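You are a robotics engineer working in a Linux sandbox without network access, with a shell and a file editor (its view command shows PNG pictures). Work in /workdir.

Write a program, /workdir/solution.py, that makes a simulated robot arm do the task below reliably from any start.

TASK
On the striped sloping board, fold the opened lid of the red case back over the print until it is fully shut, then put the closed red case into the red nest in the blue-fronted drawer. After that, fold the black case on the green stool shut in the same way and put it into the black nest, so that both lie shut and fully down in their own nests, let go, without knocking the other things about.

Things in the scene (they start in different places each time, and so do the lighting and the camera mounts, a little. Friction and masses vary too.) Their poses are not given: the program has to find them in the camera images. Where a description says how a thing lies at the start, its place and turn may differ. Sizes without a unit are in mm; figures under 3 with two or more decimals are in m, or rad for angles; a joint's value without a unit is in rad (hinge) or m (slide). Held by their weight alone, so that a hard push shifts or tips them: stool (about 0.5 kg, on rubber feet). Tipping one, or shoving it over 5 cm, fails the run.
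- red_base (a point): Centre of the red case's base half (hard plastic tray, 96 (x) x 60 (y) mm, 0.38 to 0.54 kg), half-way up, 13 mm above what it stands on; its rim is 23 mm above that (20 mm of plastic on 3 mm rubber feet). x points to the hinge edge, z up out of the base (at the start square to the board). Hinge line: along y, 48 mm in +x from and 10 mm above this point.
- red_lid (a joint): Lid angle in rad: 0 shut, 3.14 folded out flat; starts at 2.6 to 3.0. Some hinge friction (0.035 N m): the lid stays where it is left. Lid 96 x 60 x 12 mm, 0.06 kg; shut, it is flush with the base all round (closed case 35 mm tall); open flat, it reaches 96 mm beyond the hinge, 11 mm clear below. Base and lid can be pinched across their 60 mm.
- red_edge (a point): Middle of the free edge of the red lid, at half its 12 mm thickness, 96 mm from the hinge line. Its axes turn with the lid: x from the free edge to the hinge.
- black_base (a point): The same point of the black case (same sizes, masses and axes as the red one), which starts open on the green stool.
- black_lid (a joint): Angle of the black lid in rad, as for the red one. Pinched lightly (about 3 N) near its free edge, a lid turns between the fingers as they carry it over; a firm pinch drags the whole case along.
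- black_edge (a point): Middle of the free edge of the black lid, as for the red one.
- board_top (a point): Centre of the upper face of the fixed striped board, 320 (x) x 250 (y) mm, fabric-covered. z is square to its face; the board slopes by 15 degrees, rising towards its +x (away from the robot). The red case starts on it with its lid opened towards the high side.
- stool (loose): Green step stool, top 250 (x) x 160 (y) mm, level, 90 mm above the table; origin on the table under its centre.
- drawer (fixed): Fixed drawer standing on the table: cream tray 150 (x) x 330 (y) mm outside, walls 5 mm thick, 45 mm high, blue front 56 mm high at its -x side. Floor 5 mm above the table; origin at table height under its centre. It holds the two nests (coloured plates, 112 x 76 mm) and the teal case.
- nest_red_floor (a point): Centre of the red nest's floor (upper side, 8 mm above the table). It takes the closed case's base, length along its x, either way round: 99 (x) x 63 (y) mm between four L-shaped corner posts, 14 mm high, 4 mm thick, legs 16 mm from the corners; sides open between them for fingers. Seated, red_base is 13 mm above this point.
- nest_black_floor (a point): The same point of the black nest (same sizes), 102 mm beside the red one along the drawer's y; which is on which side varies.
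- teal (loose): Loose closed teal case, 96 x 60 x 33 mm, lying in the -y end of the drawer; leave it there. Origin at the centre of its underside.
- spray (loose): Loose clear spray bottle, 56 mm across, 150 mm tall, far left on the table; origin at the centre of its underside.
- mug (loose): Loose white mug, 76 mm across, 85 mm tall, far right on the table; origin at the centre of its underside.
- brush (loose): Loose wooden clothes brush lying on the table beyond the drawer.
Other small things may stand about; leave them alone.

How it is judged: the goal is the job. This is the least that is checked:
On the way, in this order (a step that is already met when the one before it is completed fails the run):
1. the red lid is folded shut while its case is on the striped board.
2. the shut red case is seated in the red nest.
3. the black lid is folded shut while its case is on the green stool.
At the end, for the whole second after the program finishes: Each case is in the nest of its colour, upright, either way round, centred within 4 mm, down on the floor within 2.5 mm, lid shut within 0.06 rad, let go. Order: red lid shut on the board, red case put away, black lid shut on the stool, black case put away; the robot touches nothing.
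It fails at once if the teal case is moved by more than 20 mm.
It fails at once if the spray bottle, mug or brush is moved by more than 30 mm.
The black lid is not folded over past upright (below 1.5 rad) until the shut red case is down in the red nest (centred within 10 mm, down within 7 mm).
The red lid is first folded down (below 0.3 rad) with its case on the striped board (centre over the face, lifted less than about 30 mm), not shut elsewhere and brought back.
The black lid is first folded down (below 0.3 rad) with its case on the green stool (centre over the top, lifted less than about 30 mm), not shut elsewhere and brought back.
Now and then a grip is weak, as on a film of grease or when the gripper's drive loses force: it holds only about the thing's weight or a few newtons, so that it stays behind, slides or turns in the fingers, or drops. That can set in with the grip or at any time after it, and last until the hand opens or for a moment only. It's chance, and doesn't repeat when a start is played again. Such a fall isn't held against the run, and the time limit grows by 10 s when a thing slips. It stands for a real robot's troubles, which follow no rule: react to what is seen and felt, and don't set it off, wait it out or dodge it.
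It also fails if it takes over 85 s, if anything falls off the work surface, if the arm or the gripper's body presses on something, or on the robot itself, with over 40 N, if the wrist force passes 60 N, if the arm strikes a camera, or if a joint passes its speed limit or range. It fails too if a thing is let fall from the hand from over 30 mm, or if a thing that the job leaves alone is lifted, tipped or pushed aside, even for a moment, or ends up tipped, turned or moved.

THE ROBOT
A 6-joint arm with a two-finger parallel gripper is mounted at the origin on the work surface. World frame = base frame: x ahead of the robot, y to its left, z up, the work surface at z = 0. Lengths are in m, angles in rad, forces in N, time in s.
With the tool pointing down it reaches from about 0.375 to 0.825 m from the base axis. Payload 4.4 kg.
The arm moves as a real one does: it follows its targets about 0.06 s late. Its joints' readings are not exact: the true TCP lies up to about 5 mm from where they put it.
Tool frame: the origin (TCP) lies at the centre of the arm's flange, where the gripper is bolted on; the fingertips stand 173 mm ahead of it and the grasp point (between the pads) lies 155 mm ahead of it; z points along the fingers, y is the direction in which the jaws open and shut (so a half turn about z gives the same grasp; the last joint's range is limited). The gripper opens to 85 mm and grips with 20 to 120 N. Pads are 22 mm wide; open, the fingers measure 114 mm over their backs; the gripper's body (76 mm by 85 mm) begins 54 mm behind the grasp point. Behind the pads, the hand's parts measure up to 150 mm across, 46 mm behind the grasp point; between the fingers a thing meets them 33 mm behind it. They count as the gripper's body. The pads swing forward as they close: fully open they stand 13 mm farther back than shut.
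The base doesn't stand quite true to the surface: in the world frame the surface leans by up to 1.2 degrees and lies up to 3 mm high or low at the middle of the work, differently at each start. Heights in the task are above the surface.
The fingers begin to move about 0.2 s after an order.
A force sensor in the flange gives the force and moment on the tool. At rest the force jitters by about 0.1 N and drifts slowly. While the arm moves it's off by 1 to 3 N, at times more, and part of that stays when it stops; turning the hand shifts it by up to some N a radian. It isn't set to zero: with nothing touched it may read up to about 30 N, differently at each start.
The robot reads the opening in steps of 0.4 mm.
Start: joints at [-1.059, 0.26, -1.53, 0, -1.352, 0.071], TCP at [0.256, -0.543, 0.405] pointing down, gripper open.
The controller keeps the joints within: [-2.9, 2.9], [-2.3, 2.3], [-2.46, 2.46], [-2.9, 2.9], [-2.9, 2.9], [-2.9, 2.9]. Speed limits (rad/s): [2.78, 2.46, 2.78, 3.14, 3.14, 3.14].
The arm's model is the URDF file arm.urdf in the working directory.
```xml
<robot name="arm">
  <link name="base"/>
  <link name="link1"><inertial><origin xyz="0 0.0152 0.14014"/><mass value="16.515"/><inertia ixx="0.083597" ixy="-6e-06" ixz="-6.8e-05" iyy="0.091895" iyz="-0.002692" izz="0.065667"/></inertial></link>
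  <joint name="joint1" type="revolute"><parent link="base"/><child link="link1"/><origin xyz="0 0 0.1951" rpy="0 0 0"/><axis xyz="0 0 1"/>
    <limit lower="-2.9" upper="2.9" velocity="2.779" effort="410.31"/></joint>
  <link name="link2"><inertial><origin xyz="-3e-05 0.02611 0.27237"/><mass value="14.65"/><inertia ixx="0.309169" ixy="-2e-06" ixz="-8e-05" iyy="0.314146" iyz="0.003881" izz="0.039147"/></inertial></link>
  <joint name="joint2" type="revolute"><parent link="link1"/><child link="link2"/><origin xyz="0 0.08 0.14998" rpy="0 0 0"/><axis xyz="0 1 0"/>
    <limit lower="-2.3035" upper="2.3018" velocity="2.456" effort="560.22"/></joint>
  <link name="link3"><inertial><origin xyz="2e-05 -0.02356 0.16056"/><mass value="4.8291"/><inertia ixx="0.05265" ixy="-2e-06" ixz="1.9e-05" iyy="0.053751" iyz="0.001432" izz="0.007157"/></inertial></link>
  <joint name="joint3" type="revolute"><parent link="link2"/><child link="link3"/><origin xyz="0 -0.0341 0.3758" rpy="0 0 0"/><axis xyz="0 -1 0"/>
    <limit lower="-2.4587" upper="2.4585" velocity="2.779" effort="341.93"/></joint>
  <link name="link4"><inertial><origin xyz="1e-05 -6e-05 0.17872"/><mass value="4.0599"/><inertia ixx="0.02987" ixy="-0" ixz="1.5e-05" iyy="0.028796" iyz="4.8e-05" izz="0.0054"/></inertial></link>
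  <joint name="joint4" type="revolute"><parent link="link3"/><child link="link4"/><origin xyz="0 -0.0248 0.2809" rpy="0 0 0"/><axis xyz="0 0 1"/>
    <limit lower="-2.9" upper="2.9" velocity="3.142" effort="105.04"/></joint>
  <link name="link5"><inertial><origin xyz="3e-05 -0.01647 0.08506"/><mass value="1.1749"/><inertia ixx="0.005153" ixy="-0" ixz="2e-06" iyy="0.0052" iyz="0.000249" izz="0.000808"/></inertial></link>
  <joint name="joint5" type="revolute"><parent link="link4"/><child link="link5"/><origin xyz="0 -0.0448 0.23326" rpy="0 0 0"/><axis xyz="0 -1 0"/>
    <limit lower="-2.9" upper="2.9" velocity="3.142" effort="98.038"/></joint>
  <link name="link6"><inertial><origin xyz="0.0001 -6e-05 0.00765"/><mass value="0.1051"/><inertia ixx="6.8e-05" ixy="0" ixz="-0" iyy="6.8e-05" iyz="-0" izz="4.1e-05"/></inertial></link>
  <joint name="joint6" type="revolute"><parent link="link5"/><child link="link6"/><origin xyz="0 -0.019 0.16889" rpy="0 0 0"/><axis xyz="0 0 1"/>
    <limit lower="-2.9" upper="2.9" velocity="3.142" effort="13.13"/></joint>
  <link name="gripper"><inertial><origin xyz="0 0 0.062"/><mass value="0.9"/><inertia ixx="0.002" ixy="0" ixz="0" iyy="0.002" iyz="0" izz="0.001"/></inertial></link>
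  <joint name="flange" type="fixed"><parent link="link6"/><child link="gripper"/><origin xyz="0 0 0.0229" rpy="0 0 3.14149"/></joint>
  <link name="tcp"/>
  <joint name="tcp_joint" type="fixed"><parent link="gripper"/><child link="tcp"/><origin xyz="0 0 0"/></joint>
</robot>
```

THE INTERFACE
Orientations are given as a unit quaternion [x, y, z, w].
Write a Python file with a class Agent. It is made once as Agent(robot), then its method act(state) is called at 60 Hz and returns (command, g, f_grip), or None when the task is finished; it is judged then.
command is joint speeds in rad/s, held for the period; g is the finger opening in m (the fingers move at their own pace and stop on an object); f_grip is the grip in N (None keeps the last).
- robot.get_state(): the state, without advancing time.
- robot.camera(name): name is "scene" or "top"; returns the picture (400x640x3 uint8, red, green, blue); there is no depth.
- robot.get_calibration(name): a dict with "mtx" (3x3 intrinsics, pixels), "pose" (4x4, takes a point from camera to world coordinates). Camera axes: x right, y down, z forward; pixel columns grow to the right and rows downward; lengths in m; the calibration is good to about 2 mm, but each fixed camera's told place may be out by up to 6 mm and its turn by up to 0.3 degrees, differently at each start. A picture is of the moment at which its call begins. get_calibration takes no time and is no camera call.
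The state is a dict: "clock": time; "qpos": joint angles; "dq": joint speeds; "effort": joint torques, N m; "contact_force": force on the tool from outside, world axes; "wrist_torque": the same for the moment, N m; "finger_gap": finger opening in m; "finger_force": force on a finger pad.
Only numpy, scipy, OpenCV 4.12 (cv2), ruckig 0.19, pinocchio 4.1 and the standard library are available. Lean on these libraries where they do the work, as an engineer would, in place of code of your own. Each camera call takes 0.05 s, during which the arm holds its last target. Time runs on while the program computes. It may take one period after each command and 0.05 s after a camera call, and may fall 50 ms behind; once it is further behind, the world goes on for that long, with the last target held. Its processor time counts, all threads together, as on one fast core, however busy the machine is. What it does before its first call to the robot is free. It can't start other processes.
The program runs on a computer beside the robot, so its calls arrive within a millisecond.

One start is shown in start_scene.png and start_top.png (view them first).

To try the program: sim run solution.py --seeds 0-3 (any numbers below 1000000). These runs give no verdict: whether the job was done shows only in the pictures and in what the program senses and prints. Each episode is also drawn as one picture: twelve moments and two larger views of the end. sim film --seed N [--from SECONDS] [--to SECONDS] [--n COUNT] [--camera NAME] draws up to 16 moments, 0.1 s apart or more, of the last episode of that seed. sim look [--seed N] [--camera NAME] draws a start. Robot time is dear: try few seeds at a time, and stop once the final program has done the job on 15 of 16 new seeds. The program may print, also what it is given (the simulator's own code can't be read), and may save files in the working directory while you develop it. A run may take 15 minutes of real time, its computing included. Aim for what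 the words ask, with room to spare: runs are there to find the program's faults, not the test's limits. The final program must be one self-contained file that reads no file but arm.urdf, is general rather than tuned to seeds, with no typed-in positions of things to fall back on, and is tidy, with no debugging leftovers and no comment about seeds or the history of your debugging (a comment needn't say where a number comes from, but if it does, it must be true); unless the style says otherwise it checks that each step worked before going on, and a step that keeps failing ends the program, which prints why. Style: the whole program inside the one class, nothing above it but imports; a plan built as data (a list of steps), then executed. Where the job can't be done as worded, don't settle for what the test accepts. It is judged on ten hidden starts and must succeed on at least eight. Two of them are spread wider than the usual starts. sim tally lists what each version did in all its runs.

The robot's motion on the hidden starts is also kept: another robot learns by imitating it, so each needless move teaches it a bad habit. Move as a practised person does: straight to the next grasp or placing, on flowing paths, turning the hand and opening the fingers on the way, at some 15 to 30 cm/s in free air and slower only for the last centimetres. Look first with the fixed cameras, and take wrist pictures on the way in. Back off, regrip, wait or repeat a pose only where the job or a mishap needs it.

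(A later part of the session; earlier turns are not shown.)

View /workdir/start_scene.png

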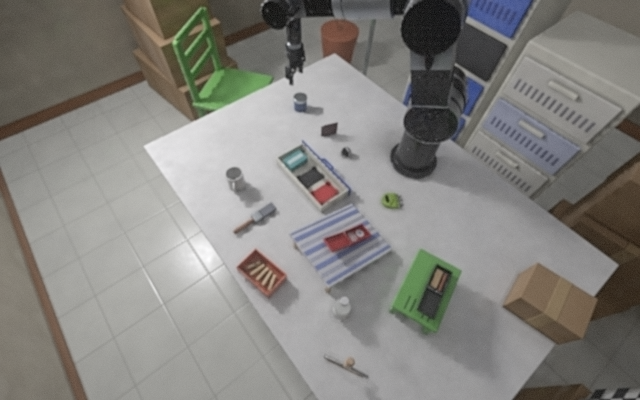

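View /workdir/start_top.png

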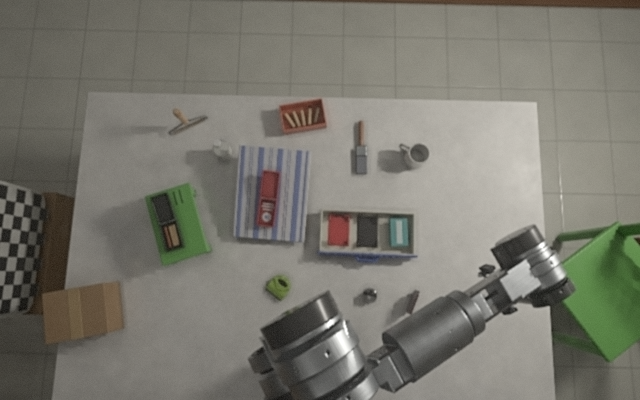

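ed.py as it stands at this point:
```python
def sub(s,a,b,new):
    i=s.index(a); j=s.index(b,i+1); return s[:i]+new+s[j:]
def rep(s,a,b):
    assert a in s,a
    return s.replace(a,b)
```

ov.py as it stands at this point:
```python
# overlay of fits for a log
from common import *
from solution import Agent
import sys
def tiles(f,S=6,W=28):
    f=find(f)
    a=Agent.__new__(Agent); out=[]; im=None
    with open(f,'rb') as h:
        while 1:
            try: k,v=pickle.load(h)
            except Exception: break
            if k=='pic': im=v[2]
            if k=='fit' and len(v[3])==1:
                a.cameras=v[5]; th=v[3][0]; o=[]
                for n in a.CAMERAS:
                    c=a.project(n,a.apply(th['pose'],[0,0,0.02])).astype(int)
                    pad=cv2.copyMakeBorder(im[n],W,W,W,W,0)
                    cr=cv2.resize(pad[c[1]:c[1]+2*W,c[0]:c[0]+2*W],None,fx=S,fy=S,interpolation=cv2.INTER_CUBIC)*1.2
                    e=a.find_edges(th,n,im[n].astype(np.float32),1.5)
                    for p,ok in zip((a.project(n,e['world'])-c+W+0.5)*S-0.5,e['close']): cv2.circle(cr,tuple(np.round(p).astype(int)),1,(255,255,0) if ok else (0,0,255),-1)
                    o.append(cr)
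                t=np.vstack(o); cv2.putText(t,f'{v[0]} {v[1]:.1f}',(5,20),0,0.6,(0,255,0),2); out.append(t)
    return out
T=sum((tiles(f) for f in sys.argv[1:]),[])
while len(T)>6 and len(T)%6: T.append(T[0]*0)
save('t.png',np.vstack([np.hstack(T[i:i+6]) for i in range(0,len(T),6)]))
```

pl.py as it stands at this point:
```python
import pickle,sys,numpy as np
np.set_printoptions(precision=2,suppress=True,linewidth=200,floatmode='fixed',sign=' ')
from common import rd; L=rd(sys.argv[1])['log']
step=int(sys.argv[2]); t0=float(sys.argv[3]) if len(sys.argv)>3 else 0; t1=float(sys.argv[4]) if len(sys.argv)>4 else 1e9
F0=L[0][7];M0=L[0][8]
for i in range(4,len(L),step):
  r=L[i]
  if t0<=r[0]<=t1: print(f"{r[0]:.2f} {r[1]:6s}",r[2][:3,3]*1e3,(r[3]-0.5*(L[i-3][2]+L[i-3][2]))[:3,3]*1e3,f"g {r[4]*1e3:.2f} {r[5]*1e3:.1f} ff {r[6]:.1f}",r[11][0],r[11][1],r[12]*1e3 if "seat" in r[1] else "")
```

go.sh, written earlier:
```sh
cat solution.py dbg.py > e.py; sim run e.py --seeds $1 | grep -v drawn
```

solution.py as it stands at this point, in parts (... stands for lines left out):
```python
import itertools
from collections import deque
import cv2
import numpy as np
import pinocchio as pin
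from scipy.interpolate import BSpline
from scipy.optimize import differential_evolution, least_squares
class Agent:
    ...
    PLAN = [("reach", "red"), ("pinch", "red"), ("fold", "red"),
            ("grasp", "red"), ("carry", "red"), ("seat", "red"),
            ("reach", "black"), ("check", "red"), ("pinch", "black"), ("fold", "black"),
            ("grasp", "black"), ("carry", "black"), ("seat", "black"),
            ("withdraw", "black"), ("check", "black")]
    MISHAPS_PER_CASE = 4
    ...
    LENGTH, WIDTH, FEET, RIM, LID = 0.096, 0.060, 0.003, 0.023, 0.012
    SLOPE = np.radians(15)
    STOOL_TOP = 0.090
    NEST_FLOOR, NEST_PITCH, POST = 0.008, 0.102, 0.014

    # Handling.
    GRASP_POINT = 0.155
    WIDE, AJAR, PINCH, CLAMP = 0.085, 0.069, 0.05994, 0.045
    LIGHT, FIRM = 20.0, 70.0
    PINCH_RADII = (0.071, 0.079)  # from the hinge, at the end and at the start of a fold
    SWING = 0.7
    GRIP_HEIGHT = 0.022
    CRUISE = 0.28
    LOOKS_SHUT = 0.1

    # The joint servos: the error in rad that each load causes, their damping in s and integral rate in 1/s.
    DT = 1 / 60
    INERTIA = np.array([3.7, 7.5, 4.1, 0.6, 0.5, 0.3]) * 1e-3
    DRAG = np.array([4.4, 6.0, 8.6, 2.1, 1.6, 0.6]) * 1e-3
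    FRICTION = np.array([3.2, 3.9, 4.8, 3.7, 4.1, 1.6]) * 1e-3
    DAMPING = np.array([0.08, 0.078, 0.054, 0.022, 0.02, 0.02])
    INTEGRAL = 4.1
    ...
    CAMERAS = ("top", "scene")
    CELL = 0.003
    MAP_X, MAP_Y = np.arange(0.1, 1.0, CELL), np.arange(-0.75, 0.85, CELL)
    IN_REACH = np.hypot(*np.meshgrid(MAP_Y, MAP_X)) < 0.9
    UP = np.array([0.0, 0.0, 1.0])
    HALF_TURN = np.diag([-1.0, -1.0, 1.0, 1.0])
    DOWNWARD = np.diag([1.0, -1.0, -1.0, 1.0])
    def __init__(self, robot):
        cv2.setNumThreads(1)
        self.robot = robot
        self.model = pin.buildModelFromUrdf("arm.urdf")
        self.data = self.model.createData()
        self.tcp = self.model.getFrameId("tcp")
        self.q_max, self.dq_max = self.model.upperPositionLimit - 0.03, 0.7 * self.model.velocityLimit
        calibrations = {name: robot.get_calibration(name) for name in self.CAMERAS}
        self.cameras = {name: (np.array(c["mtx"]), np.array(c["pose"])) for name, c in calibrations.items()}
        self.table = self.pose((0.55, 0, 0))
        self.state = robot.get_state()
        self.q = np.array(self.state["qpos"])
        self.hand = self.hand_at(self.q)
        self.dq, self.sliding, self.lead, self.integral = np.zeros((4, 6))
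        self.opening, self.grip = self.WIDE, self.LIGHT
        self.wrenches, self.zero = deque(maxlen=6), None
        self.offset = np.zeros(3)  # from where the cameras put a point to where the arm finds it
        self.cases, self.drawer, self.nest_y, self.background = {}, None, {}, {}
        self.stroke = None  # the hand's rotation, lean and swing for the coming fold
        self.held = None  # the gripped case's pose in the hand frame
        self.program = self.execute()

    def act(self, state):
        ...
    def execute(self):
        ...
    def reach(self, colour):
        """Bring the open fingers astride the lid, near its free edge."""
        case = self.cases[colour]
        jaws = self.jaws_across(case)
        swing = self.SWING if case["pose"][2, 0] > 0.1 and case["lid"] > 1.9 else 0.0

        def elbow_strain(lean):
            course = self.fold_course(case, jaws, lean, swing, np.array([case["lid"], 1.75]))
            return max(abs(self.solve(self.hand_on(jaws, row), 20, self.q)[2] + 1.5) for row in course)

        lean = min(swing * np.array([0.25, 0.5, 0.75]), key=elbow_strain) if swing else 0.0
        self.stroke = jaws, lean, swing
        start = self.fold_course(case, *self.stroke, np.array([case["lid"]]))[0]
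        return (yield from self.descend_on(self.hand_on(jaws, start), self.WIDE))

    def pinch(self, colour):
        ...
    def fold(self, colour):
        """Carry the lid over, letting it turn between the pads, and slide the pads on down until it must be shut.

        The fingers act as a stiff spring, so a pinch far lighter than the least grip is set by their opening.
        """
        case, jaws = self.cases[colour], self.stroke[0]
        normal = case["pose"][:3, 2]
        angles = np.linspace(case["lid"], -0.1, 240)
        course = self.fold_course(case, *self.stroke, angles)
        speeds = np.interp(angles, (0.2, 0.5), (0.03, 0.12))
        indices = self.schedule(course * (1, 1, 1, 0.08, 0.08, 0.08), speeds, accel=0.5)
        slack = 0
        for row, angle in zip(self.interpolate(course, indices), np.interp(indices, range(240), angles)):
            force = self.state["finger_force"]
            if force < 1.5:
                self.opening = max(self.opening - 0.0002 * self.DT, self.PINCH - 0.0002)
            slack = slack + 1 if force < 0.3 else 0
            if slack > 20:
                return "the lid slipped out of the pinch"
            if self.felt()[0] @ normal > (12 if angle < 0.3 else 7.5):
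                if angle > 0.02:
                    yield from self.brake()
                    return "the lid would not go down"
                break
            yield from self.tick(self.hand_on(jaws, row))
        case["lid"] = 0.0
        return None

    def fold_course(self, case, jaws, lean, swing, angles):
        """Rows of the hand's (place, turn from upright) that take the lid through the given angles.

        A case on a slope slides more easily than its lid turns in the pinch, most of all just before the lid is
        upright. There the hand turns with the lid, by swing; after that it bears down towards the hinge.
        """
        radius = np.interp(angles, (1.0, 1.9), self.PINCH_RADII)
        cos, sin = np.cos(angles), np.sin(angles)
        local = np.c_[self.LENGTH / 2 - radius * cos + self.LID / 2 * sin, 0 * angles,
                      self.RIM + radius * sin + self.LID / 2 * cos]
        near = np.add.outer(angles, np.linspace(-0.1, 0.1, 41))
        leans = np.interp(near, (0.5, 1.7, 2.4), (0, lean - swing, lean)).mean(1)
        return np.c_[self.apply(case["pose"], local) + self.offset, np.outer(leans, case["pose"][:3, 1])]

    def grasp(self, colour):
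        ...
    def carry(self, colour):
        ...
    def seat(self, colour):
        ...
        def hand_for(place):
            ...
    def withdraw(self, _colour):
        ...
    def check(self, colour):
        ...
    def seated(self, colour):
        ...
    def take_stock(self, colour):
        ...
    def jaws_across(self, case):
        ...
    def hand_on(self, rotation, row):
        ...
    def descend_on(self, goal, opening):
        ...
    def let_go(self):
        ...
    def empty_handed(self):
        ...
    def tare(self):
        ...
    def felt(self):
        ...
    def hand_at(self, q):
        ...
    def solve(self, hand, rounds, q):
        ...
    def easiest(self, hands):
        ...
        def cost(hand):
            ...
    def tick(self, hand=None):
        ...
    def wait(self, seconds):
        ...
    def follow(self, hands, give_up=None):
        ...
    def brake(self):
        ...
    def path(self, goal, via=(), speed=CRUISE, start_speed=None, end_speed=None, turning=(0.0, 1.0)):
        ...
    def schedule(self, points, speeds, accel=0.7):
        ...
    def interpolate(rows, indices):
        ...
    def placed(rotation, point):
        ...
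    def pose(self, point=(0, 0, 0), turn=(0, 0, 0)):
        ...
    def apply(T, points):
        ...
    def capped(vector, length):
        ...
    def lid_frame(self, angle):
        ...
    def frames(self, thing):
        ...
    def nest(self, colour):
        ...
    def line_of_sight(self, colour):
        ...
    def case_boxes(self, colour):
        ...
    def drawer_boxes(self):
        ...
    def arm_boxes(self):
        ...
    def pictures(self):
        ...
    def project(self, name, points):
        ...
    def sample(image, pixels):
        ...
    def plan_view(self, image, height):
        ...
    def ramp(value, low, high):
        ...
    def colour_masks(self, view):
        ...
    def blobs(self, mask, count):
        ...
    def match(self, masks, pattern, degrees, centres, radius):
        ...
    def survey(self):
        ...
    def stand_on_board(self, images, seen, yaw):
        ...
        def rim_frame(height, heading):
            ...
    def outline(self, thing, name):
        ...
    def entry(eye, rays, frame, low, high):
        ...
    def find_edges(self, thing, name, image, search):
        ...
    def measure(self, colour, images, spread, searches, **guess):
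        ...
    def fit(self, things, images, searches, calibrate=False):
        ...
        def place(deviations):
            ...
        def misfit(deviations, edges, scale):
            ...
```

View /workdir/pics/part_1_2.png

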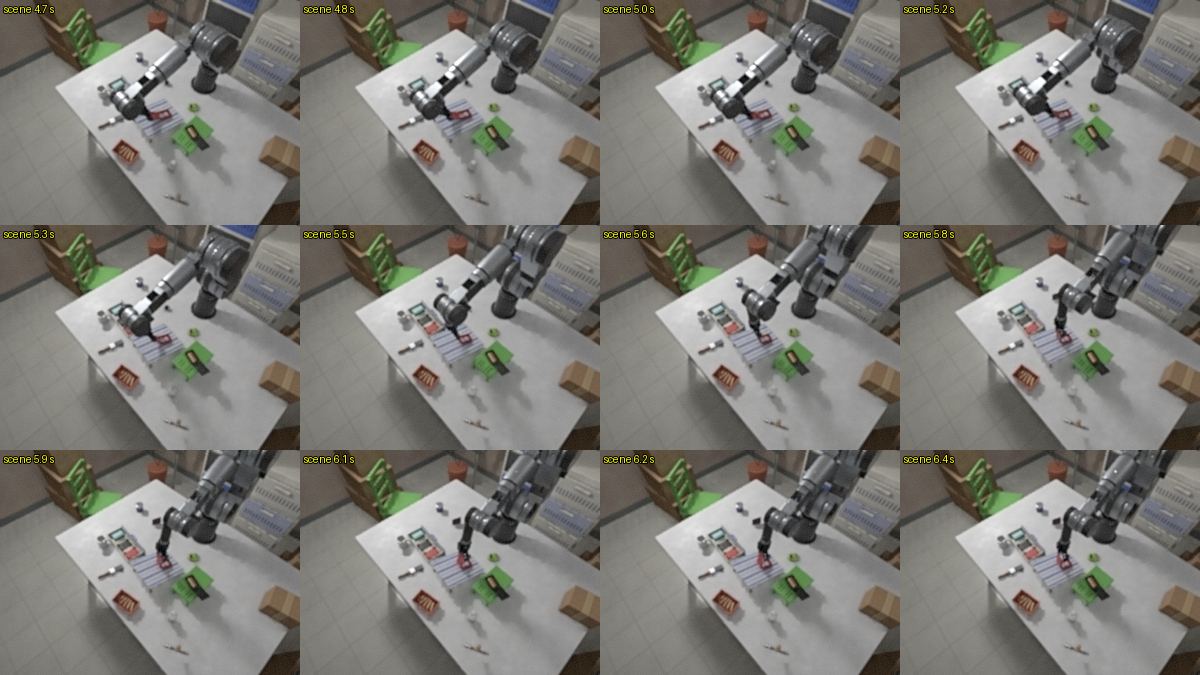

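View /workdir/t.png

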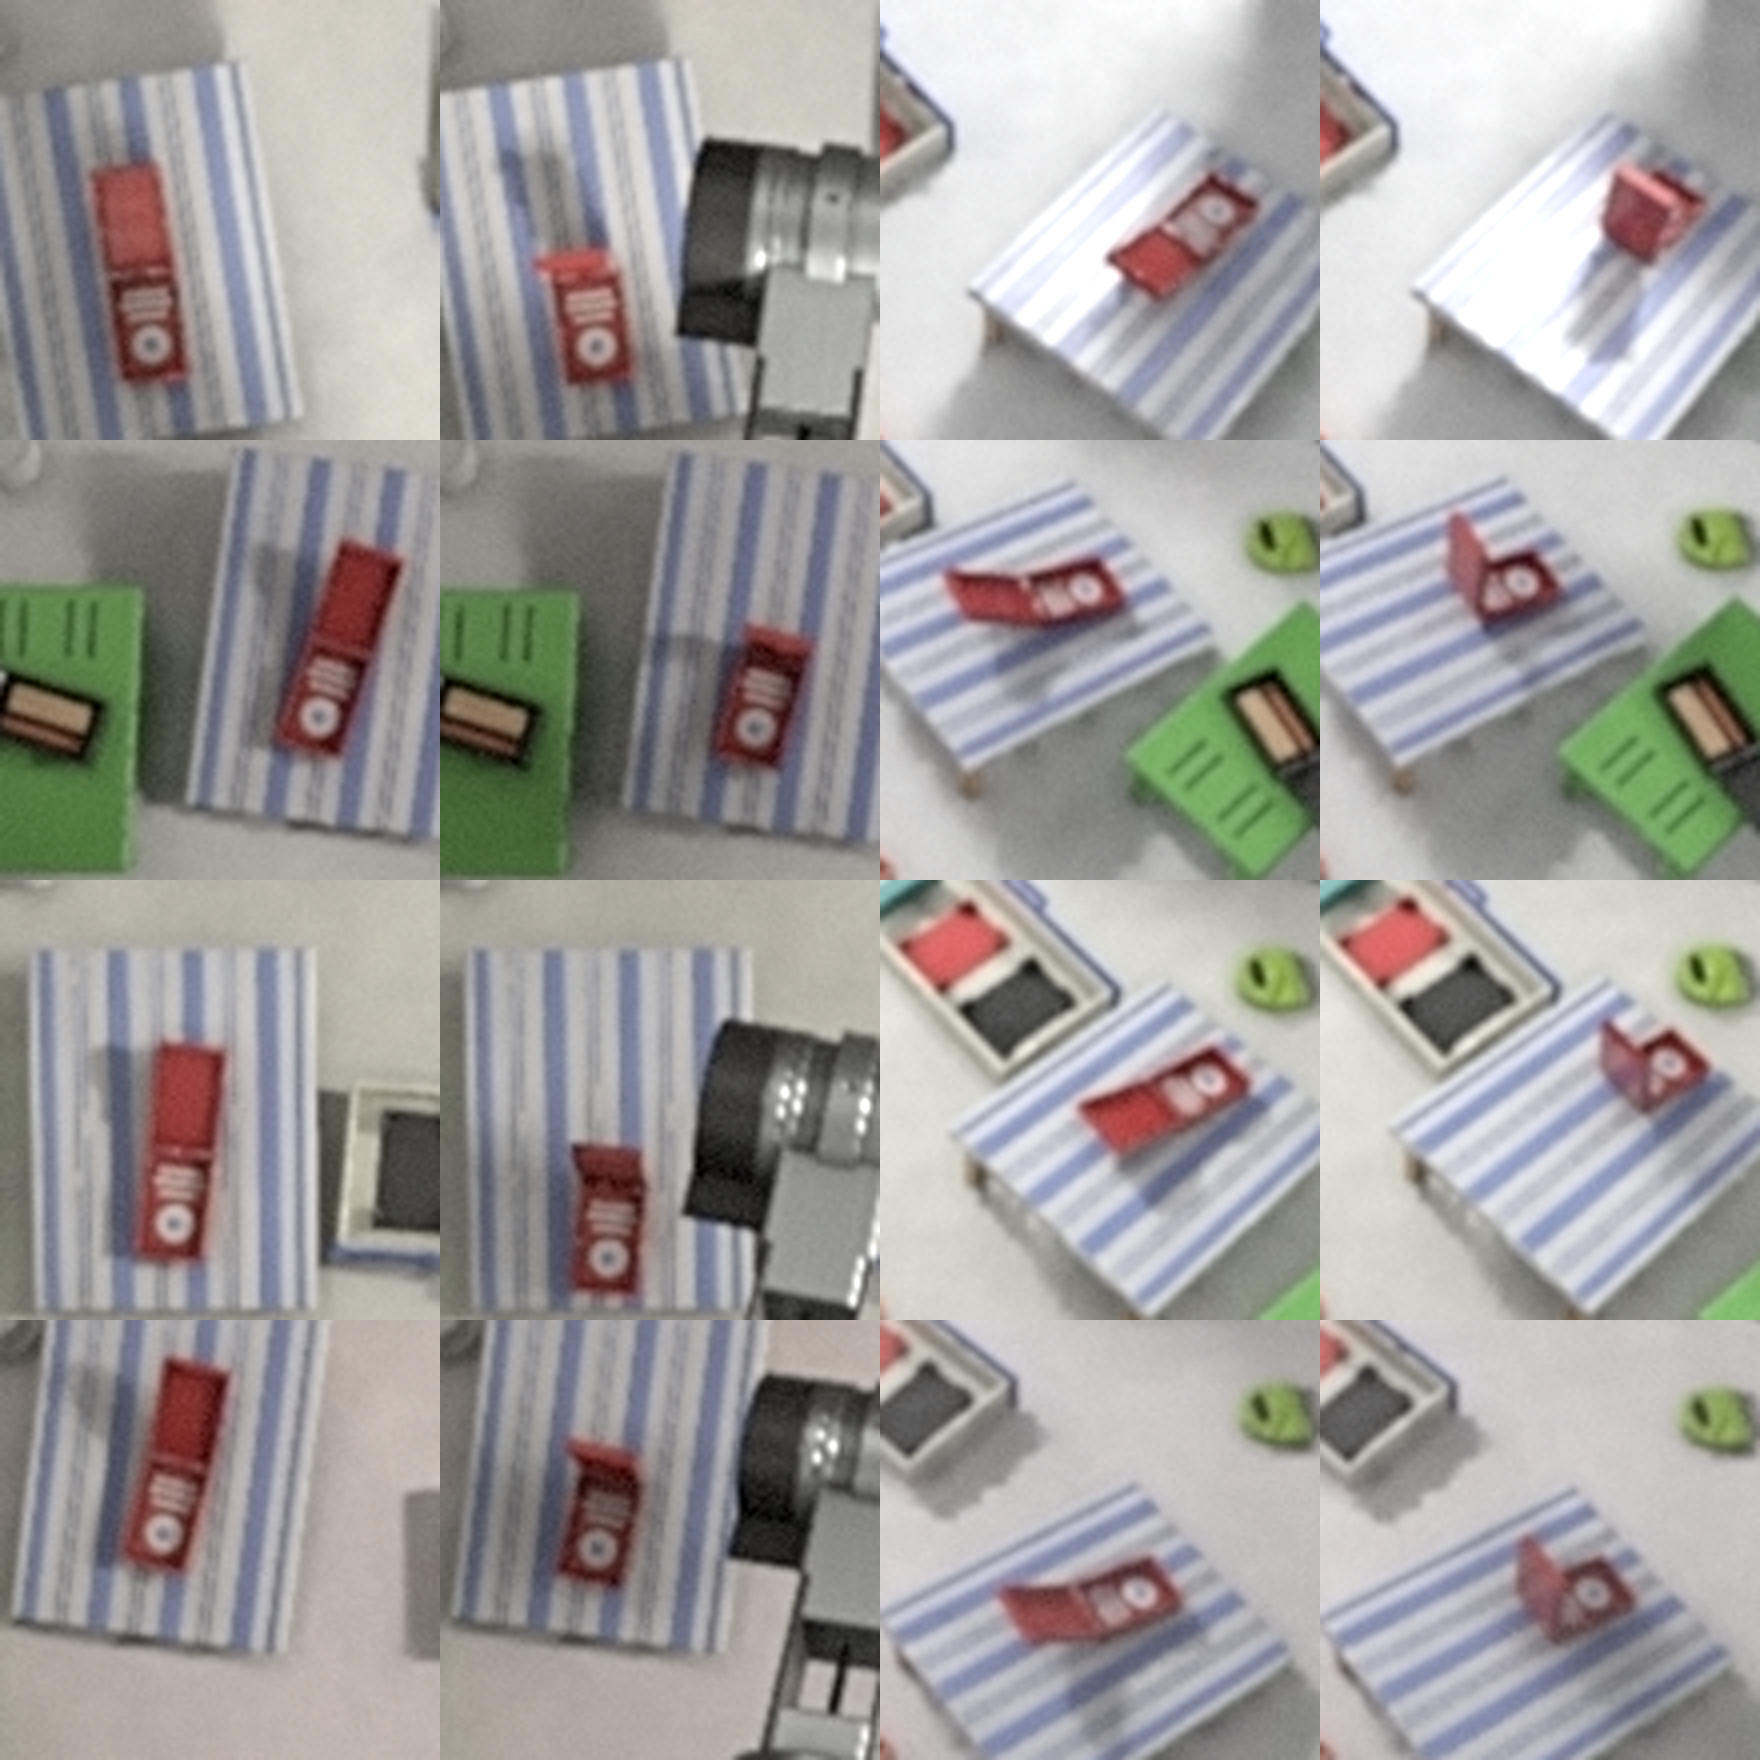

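```bash
cd /workdir; python3 - <<'E'
from ed import *
s=open('solution.py').read()
s=rep(s,"0.069, 0.05994","0.069, 0.0599")
s=rep(s,"(0.071, 0.079)","(0.080, 0.087)"); s=rep(s,"    SWING = 0.7\n","    SWING, UPRIGHT = 1.1, 1.7  # on a slope the hand turns with the lid, by at most SWING, until this angle\n")
s=sub(s,"        swing = self.SWING if","        self.stroke =",'''        swing = np.clip(case["lid"] - self.UPRIGHT, 0, self.SWING) if case["pose"][2, 0] > 0.1 else 0.0

        def elbow_strain(lean):
            course = self.fold_course(case, lean, swing, np.array([case["lid"], self.UPRIGHT, 1.2]))
            return max(abs(self.solve(self.hand_on(jaws, row), 8, self.q)[2] + 1.5) for row in course)

        lean = min(swing * np.array([0.25, 0.4, 0.55, 0.7]), key=elbow_strain) if swing else 0.0
''')
s=rep(s,"self.stroke = jaws, lean, swing\n        start = self.fold_course(case, *self.stroke,","self.stroke = jaws, lean, swing\n        start = self.fold_course(case, lean, swing,")
s=sub(s,"        case, jaws = self.cases[colour], self.stroke[0]","        case[\"lid\"] = 0.0",'''        case, (jaws, lean, swing) = self.cases[colour], self.stroke
        normal = case["pose"][:3, 2]
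        angles = np.linspace(case["lid"], -0.1, 240)
        course = self.fold_course(case, lean, swing, angles)
        speeds = np.interp(angles, (0.2, 0.5, 1.6, 1.9), (0.03, 0.11, 0.1, 0.11 + 0.09 * (swing > 0)))
        indices = self.schedule(course * np.repeat((1, 0.2), 3), speeds, accel=0.4)
        slack, relief = 0, 0.0
        for row, angle in zip(self.interpolate(course, indices), np.interp(indices, range(240), angles)):
            pinch, pressure = self.state["finger_force"], self.felt()[0] @ normal
            if pinch < 2:
                self.opening = max(self.opening - 0.0002 * self.DT, self.PINCH - 0.0002)
            slack = slack + 1 if pinch < 0.3 else 0
            if slack > 20:
                return "the lid slipped out of the pinch"
            if pressure > 16 and angle < 0.03:
                break
            if pressure > 20:
                yield from self.brake()
                return "the lid would not go down"
            relief += 0.04 * self.DT * np.clip((pressure - 7) / 4, 0, 1)
            yield from self.tick(self.pose(relief * np.clip(angle, 0, 1) * normal) @ self.hand_on(jaws, row))
''')
s=rep(s,"def fold_course(self, case, jaws, lean","def fold_course(self, case, lean")
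s=sub(s,"        A case on a slope slides","        cos, sin",'''        On a slope the case slides more easily than its lid turns in the pinch. So the hand turns with the rising
        lid, from lean through swing, and from the top on it bears down towards the hinge.
        """
        radius = np.interp(angles, (1.0, self.UPRIGHT + 0.1), self.PINCH_RADII)
''')
s=sub(s,"        near = np.add.outer","        return np.c_",'''        near = np.add.outer(angles, np.linspace(-0.15, 0.15, 61))
        stages = (0.4, self.UPRIGHT - 0.15, self.UPRIGHT, self.UPRIGHT + swing + 0.15)
        leans = np.interp(near, stages, (0, lean - swing, lean - swing, lean + 0.15 * (swing > 0))).mean(1)
''')
open('solution.py','w').write(s)
E
sh go.sh 1-4
```

```text
seed 1: ran (34.77 s, 0.42 s of it while the program computed)
  peaks (forces smoothed over 0.04 s; joint_speed as a share of its limit): {'wrist_N': 29.64, 'joint_speed': 0.45}
  printed:
    logs/1799221563917753170.pkl
      [5.3-9.3] foldr pk 18 lean 0.77 offset [ 0.9 -9.2 -0.1] ff [3.1 3.4 7.7] -> None
      [9.3-10.3] graspr pk 22 seen 0.97 lid -0.033 held [ 2.4 -7.7 22.1] -> None
      [10.3-12.6] carryr pk 0 seen 0.50 lid 0.000 held [ 0.4 -7.6 22.1] -> None
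      [12.6-16.3] seatr pk 26 end [-4.5 -3.1  1.5] -> None
      [20.1-20.1] checkr pk 1 seen 0.98 lid 0.038 in nest [-0.1  2.4  1.7] tilt [-0. -0.] -> None
      [20.9-24.2] foldb pk 9 lean 0.00 offset [ 1.3 -8.1 -0.1] ff [3.1 3.8 5.6] -> None
      [24.2-25.2] graspb pk 9 seen 0.90 lid -0.005 held [-2.8 -4.6 22.1] -> None
      [25.2-28.7] carryb pk 0 seen 0.76 lid 0.000 held [-2.8 -7.8 22.8] -> None
      [28.7-32.3] seatb pk 34 end [-2.  -3.1 -2.5] -> None
      [33.4-33.4] checkb pk 0 seen 0.73 lid -0.001 in nest [ 1.   1.8 -0.4] tilt [-0. -0.] -> None
    Both cases lie shut in their nests.
seed 2: ran (35.12 s, 0.55 s of it while the program computed)
  peaks (forces smoothed over 0.04 s; joint_speed as a share of its limit): {'wrist_N': 29.33, 'joint_speed': 0.45}
  printed:
    logs/1799221563729963946.pkl
      [4.8-8.8] foldr pk 8 lean 0.73 offset [-1.3 -4.4 -0.3] ff [3.6 4.5 5.5] -> None
      [8.8-9.8] graspr pk 8 seen 1.00 lid 0.036 held [-11.   -3.   25.5] -> None
      [9.8-11.8] carryr pk 0 seen 0.62 lid 0.000 held [-7.7 -0.2 24.3] -> None
      [11.8-16.7] seatr pk 34 end [-1.6 -5.1  2.5] -> None
      [21.0-21.0] checkr pk 1 seen 0.99 lid 0.033 in nest [ 0.6 -0.3  1.2] tilt [-0. -0.] -> None
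      [21.8-25.1] foldb pk 7 lean 0.00 offset [-0.2 -4.8 -0.3] ff [3.3 3.9 5.6] -> None
      [25.1-26.1] graspb pk 8 seen 0.89 lid 0.029 held [ 6.1 -1.  21.7] -> None
      [26.1-29.3] carryb pk 0 seen 0.53 lid 0.000 held [ 4.9 -2.6 22. ] -> None
      [29.3-32.7] seatb pk 34 end [ 0.7 -4.8 -1.2] -> None
      [33.7-33.7] checkb pk 0 seen 0.67 lid 0.048 in nest [-3.5 -2.1  0.8] tilt [-0. -0.] -> None
    Both cases lie shut in their nests.
seed 3: ran (32.04 s, 0.51 s of it while the program computed)
  peaks (forces smoothed over 0.04 s; joint_speed as a share of its limit): {'wrist_N': 18.18, 'joint_speed': 0.44}
  printed:
    logs/1799221563731377776.pkl
      [5.2-9.3] foldr pk 13 lean 0.77 offset [0. 0. 0.] ff [ 5.   7.5 10.4] -> None
      [9.3-10.3] graspr pk 13 seen 0.98 lid -0.067 held [-7.1  1.4 24.7] -> None
      [10.3-12.5] carryr pk 0 seen 0.73 lid 0.000 held [-5.3  3.  23.7] -> None
      [12.5-15.8] seatr pk 16 end [-2.7 -1.5  6. ] -> None
      [19.8-19.8] checkr pk 1 seen 0.97 lid -0.028 in nest [ 2.4 -0.9 -0.2] tilt [-0. -0.] -> None
      [20.5-23.9] foldb pk 8 lean 0.00 offset [ 0.  -0.8  0. ] ff [3.3 4.7 6. ] -> None
      [23.9-24.9] graspb pk 8 seen 0.87 lid 0.018 held [-1.8 -0.  22.1] -> None
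      [24.9-27.7] carryb pk 0 seen 0.49 lid 0.000 held [-1.8 -0.  22.1] -> the case has shifted in the hand
    27.7 s, carry black: the case has shifted in the hand
      [27.7-30.6] take_stockb pk 0 seen 0.00 lid 0.000 in nest [  0.5 -14.7 141.3] tilt [-0.4  0. ] -> None
    Stopped: the black case is not to be seen lying upright.
seed 4: ran (14.97 s, 0.33 s of it while the program computed)
  peaks (forces smoothed over 0.04 s; joint_speed as a share of its limit): {'wrist_N': 19.15, 'joint_speed': 0.45}
  printed:
    logs/1799221563953145639.pkl
      [5.1-9.5] foldr pk 11 lean 0.41 offset [-0.3 -1.1 -0. ] ff [3.8 4.7 7.5] -> None
      [9.5-10.5] graspr pk 11 seen 0.22 lid 0.005 -> the case does not look shut
    10.5 s, grasp red: the case does not look shut
      [10.5-13.6] take_stockr pk 0 seen 0.00 lid 0.005 in nest [ 42.2 431.4  56. ] tilt [-14.7   2.3] -> None
    Stopped: the red case is not to be seen lying upright.
4 run
```

```bash
cd /workdir; python3 ov.py 753170 963946 377776 145639; python3 pl.py 145639 5 5 10.6;
```

View /workdir/t.png

```text
5.00 pinchr [ 655.56  121.60  148.76] [ 0.30 -0.00  0.48] g 59.90 66.6 ff 0.0 [-0.08 -0.03  0.20] [ 0.00  0.01  0.01] 
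5.08 pinchr [ 655.27  120.48  148.72] [ 0.31 -0.01  0.50] g 59.90 61.5 ff 0.4 [ 0.17 -0.24  0.43] [-0.12 -0.01  0.05] 
5.17 foldr  [ 655.23  120.49  148.78] [-0.00  1.04 -0.00] g 59.90 60.0 ff 3.1 [ 1.31  0.38  1.55] [ 0.03 -0.09 -0.10] 
5.25 foldr  [ 654.92  120.56  149.22] [ 0.26  0.77 -0.54] g 59.90 60.0 ff 3.1 [ 0.50  1.61  0.47] [ 0.31  0.04 -0.17] 
5.33 foldr  [ 654.16  120.72  150.27] [ 0.28 -0.09 -1.10] g 59.90 60.0 ff 3.5 [ 1.39  1.58  0.18] [ 0.40 -0.14 -0.30] 
5.42 foldr  [ 652.64  121.04  152.27] [ 0.17 -0.63 -1.61] g 59.90 60.0 ff 4.0 [ 1.84  2.00  0.29] [ 0.47 -0.23 -0.38] 
5.50 foldr  [ 650.35  121.54  155.09] [ 0.07 -0.78 -2.00] g 59.90 60.0 ff 3.9 [ 2.19  1.04  0.23] [ 0.39 -0.24 -0.30] 
5.58 foldr  [ 647.20  122.24  158.60] [ 0.12 -0.79 -2.15] g 59.90 60.0 ff 3.7 [ 2.15  1.47 -0.23] [ 0.26 -0.27 -0.25] 
5.67 foldr  [ 643.09  123.16  162.67] [ 0.24 -0.82 -2.21] g 59.90 60.0 ff 3.8 [ 1.59  0.65 -1.15] [ 0.15 -0.19 -0.17] 
5.75 foldr  [ 638.18  124.29  166.88] [ 0.29 -0.83 -2.16] g 59.90 60.0 ff 3.8 [ 0.90  0.54 -1.71] [ 0.13 -0.01 -0.11] 
5.83 foldr  [ 632.90  125.52  170.75] [ 0.19 -0.74 -1.71] g 59.90 60.0 ff 3.7 [-0.64 -0.28 -2.19] [ 0.06  0.16 -0.08] 
5.92 foldr  [ 627.36  126.84  174.20] [ 0.36 -0.65 -1.16] g 59.90 60.0 ff 3.6 [-1.63 -0.51 -3.06] [-0.03  0.45 -0.00] 
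6.00 foldr  [ 621.58  128.23  177.20] [ 0.65 -0.62 -0.92] g 59.90 60.0 ff 3.5 [-1.17 -0.67 -2.83] [-0.04  0.51  0.01] 
6.08 foldr  [ 615.60  129.70  179.74] [ 0.82 -0.68 -0.93] g 59.90 60.0 ff 3.4 [-0.30 -0.37 -2.12] [-0.05  0.40 -0.03] 
6.17 foldr  [ 609.45  131.22  181.81] [ 0.85 -0.68 -0.97] g 59.90 60.0 ff 3.3 [-0.04 -0.02 -2.60] [ 0.03  0.41 -0.07] 
6.25 foldr  [ 603.18  132.79  183.38] [ 0.88 -0.77 -0.86] g 59.90 60.0 ff 3.2 [-0.25 -0.15 -1.71] [ 0.06  0.46 -0.07] 
6.33 foldr  [ 596.93  134.37  184.44] [ 0.91 -0.86 -0.69] g 59.90 60.0 ff 3.1 [-0.74 -0.31 -1.74] [ 0.04  0.52 -0.08] 
6.42 foldr  [ 591.24  135.83  184.98] [ 0.76 -0.91 -0.45] g 59.90 60.0 ff 3.1 [ 0.22 -0.31 -1.70] [ 0.11  0.59 -0.07] 
6.50 foldr  [ 585.82  137.24  184.76] [ 0.71 -0.92 -0.15] g 59.90 60.0 ff 3.0 [-0.61  0.00 -1.82] [ 0.06  0.64 -0.08] 
6.58 foldr  [ 580.76  138.57  184.03] [ 0.99 -0.88  0.31] g 59.90 60.0 ff 2.9 [-0.40  0.13 -1.72] [ 0.07  0.69 -0.08] 
6.67 foldr  [ 576.07  139.82  183.06] [ 1.15 -0.77  0.45] g 59.90 60.0 ff 2.9 [-0.13 -0.33 -1.72] [ 0.09  0.71 -0.08] 
6.75 foldr  [ 571.64  141.01  181.87] [ 1.28 -0.67  0.58] g 59.90 60.0 ff 2.9 [-0.31  0.26 -1.72] [ 0.10  0.73 -0.09] 
6.83 foldr  [ 567.05  142.25  180.34] [ 1.81 -0.16  0.99] g 59.90 60.0 ff 3.1 [-1.07 -0.20 -3.80] [ 0.02  1.04 -0.10] 
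6.92 foldr  [ 561.85  143.67  178.22] [ 1.73 -0.41  0.85] g 59.90 60.0 ff 2.8 [ 0.37  0.49 -1.24] [ 0.17  0.67 -0.07] 
7.00 foldr  [ 557.03  145.00  175.85] [ 1.24 -0.53  0.66] g 59.90 60.0 ff 2.9 [ 0.02 -0.49 -2.39] [ 0.07  0.84 -0.10] 
7.08 foldr  [ 552.60  146.24  173.29] [ 1.27  0.06  1.37] g 59.90 60.0 ff 3.0 [-0.51 -0.32 -2.33] [ 0.07  0.78 -0.08] 
7.17 foldr  [ 548.33  147.44  170.44] [ 1.65  0.08  1.87] g 59.90 60.0 ff 3.9 [-0.81 -0.50  1.90] [-0.02  0.50 -0.07] 
7.25 foldr  [ 544.13  148.62  167.72] [ 2.07  0.01  2.24] g 59.90 60.0 ff 4.4 [-1.92 -0.65  7.53] [-0.19  0.23 -0.13] 
7.33 foldr  [ 540.06  149.77  165.01] [ 2.18 -0.04  2.24] g 59.90 60.0 ff 4.7 [-1.64 -0.49  7.96] [-0.20  0.28 -0.12] 
7.42 foldr  [ 536.20  150.87  162.07] [ 2.16 -0.04  2.27] g 59.90 60.0 ff 4.9 [-2.39 -0.08  7.59] [-0.12  0.32 -0.09] 
7.50 foldr  [ 532.48  151.93  159.23] [ 2.05 -0.06  2.23] g 59.90 60.0 ff 5.0 [-3.08  0.14  8.10] [-0.07  0.39 -0.08] 
7.58 foldr  [ 528.78  153.00  155.92] [ 2.03 -0.06  2.16] g 59.90 60.0 ff 5.1 [-2.69  0.42  7.24] [-0.00  0.44 -0.05] 
7.67 foldr  [ 525.27  154.03  152.39] [ 1.96 -0.08  2.19] g 59.90 60.0 ff 5.0 [-2.79  1.47  7.15] [ 0.07  0.52 -0.04] 
7.75 foldr  [ 522.09  154.99  148.38] [ 1.82 -0.05  2.28] g 59.90 60.0 ff 5.0 [-3.31  1.17  7.46] [ 0.15  0.62 -0.03] 
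7.83 foldr  [ 519.23  155.88  143.91] [ 1.69 -0.05  2.18] g 59.90 60.0 ff 4.9 [-3.18  1.53  6.88] [ 0.23  0.67 -0.02] 
7.92 foldr  [ 516.68  156.71  139.19] [ 1.55 -0.01  2.21] g 59.90 60.0 ff 4.7 [-3.67  2.77  6.77] [ 0.32  0.77 -0.01] 
8.00 foldr  [ 514.50  157.45  134.00] [ 1.39  0.02  2.21] g 59.90 60.0 ff 4.6 [-4.37  3.17  6.35] [ 0.41  0.83  0.01] 
8.08 foldr  [ 512.66  158.11  128.50] [ 1.22  0.02  2.15] g 59.90 60.0 ff 4.4 [-4.50  2.24  5.57] [ 0.49  0.88  0.02] 
8.17 foldr  [ 511.11  158.73  122.28] [ 1.13  0.05  2.24] g 59.90 60.0 ff 4.3 [-4.76  2.01  5.91] [ 0.50  0.96  0.03] 
8.25 foldr  [ 510.00  159.23  116.05] [ 0.97  0.06  2.04] g 59.90 60.0 ff 4.1 [-4.22  3.27  5.54] [ 0.62  0.94  0.03] 
8.33 foldr  [ 509.36  159.59  110.39] [ 0.54  0.08  1.55] g 59.90 60.0 ff 4.0 [-3.95  5.03  3.96] [ 0.79  0.86  0.04] 
8.42 foldr  [ 509.07  159.83  105.69] [-0.22 -0.01  1.15] g 59.90 60.0 ff 3.9 [-3.17  4.95  2.87] [ 0.91  0.62  0.04] 
8.50 foldr  [ 509.01  159.97  102.04] [-0.27  0.22  1.29] g 59.90 60.0 ff 3.9 [-5.98  5.48  3.55] [ 0.96  1.08  0.10] 
8.58 foldr  [ 509.05  160.05   99.13] [ 0.35  0.32  1.95] g 59.90 60.0 ff 4.1 [-7.31 -0.76  3.40] [-0.09  1.36 -0.04] 
8.67 foldr  [ 509.17  160.12   96.40] [ 0.36  0.26  1.85] g 59.90 60.0 ff 3.9 [-5.58  0.10  2.97] [ 0.05  1.15 -0.01] 
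8.75 foldr  [ 509.37  160.16   93.69] [ 0.21  0.18  1.55] g 59.90 60.0 ff 3.8 [-4.95  2.76  2.40] [ 0.49  0.99  0.04] 
8.83 foldr  [ 509.64  160.18   90.98] [ 0.16  0.17  1.45] g 59.90 60.0 ff 3.9 [-4.98  2.80  2.64] [ 0.49  0.99  0.04] 
8.92 foldr  [ 509.99  160.18   88.28] [ 0.10  0.20  1.38] g 59.90 60.0 ff 4.6 [-5.25  0.46  4.84] [-0.08  1.11  0.02] 
9.00 foldr  [ 510.41  160.17   85.60] [-0.05  0.27  0.99] g 59.90 60.0 ff 5.4 [-4.45 -3.91  6.97] [-0.90  1.03 -0.01] 
9.08 foldr  [ 510.91  160.13   82.92] [-0.17  0.18  0.38] g 59.90 60.0 ff 5.3 [-4.15  1.45  6.05] [ 0.08  0.91  0.07] 
9.17 foldr  [ 511.42  160.08   80.47] [-0.25  0.18 -0.03] g 59.90 60.0 ff 5.6 [-3.38  2.69  6.11] [ 0.30  0.76  0.08] 
9.25 foldr  [ 512.00  160.01   78.05] [-0.40  0.17 -0.45] g 59.90 60.0 ff 6.4 [-2.28  5.27  6.15] [ 0.87  0.60  0.10] 
9.33 foldr  [ 512.54  159.94   76.04] [-0.60  0.20 -0.82] g 59.90 60.0 ff 7.4 [-0.95  8.35  7.24] [ 1.43  0.33  0.08] 
9.42 foldr  [ 512.76  159.91   75.30] [-0.62  0.24 -0.98] g 59.90 60.0 ff 7.4 [-3.29  7.43  7.51] [ 1.21  0.71  0.13] 
9.50 graspr [ 512.77  159.91   75.26] [-0.56  0.24 -1.08] g 69.00 60.0 ff 7.3 [-4.55  6.06  7.60] [ 0.99  0.97  0.14] 
9.58 graspr [ 512.77  159.91   75.26] [-0.55  0.23 -1.09] g 69.00 60.0 ff 7.3 [-5.20  6.11  7.60] [ 1.00  1.07  0.15] 
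9.67 graspr [ 512.77  159.91   75.26] [-0.55  0.23 -1.09] g 69.00 60.0 ff 7.3 [-5.20  6.23  7.66] [ 1.00  1.07  0.15] 
9.75 graspr [ 513.15  159.81   75.38] [-0.46 -0.04 -1.10] g 69.00 68.5 ff 0.0 [ 0.00  0.00  0.00] [ 0.00  0.00  0.00] 
9.83 graspr [ 516.36  158.94   76.38] [ 0.16 -0.01 -0.84] g 69.00 68.9 ff 0.0 [ 0.00  0.00  0.00] [ 0.00  0.00  0.00] 
9.92 graspr [ 523.97  156.89   78.76] [-0.02  0.45 -0.50] g 69.00 68.9 ff 0.0 [ 0.00  0.00  0.00] [ 0.00  0.00  0.00] 
10.00 graspr [ 533.65  154.28   81.79] [-0.65  0.92 -0.25] g 69.00 68.9 ff 0.0 [ 0.00  0.00  0.00] [ 0.00  0.00  0.00] 
10.08 graspr [ 540.16  152.52   83.83] [-0.07  0.91 -0.00] g 45.00 68.9 ff 0.0 [ 0.00  0.00  0.00] [ 0.00  0.00  0.00] 
10.17 graspr [ 542.40  151.92   84.53] [ 0.60  0.55 -0.18] g 45.00 68.9 ff 0.0 [ 0.00  0.00  0.00] [ 0.00  0.00  0.00] 
10.25 graspr [ 542.54  151.88   84.58] [ 0.15  0.23 -0.61] g 45.00 68.9 ff 0.0 [ 0.00  0.00  0.00] [ 0.00  0.00  0.00] 
10.33 graspr [ 542.54  151.88   84.58] [ 0.10  0.21 -0.57] g 45.00 60.8 ff 0.0 [ 0.00  0.00  0.00] [ 0.00  0.00  0.00] 
10.42 graspr [ 542.54  151.88   84.58] [ 0.16  0.28 -0.37] g 45.00 58.8 ff 70.9 [ 0.00  0.00  0.00] [ 0.00  0.00  0.00] 
10.60 take_stockr [ 542.54  151.88   84.58] [ 0.14  0.29 -0.39] g 69.00 58.8 ff 70.9 [ 0.00  0.00  0.00] [ 0.00  0.00  0.00]
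```

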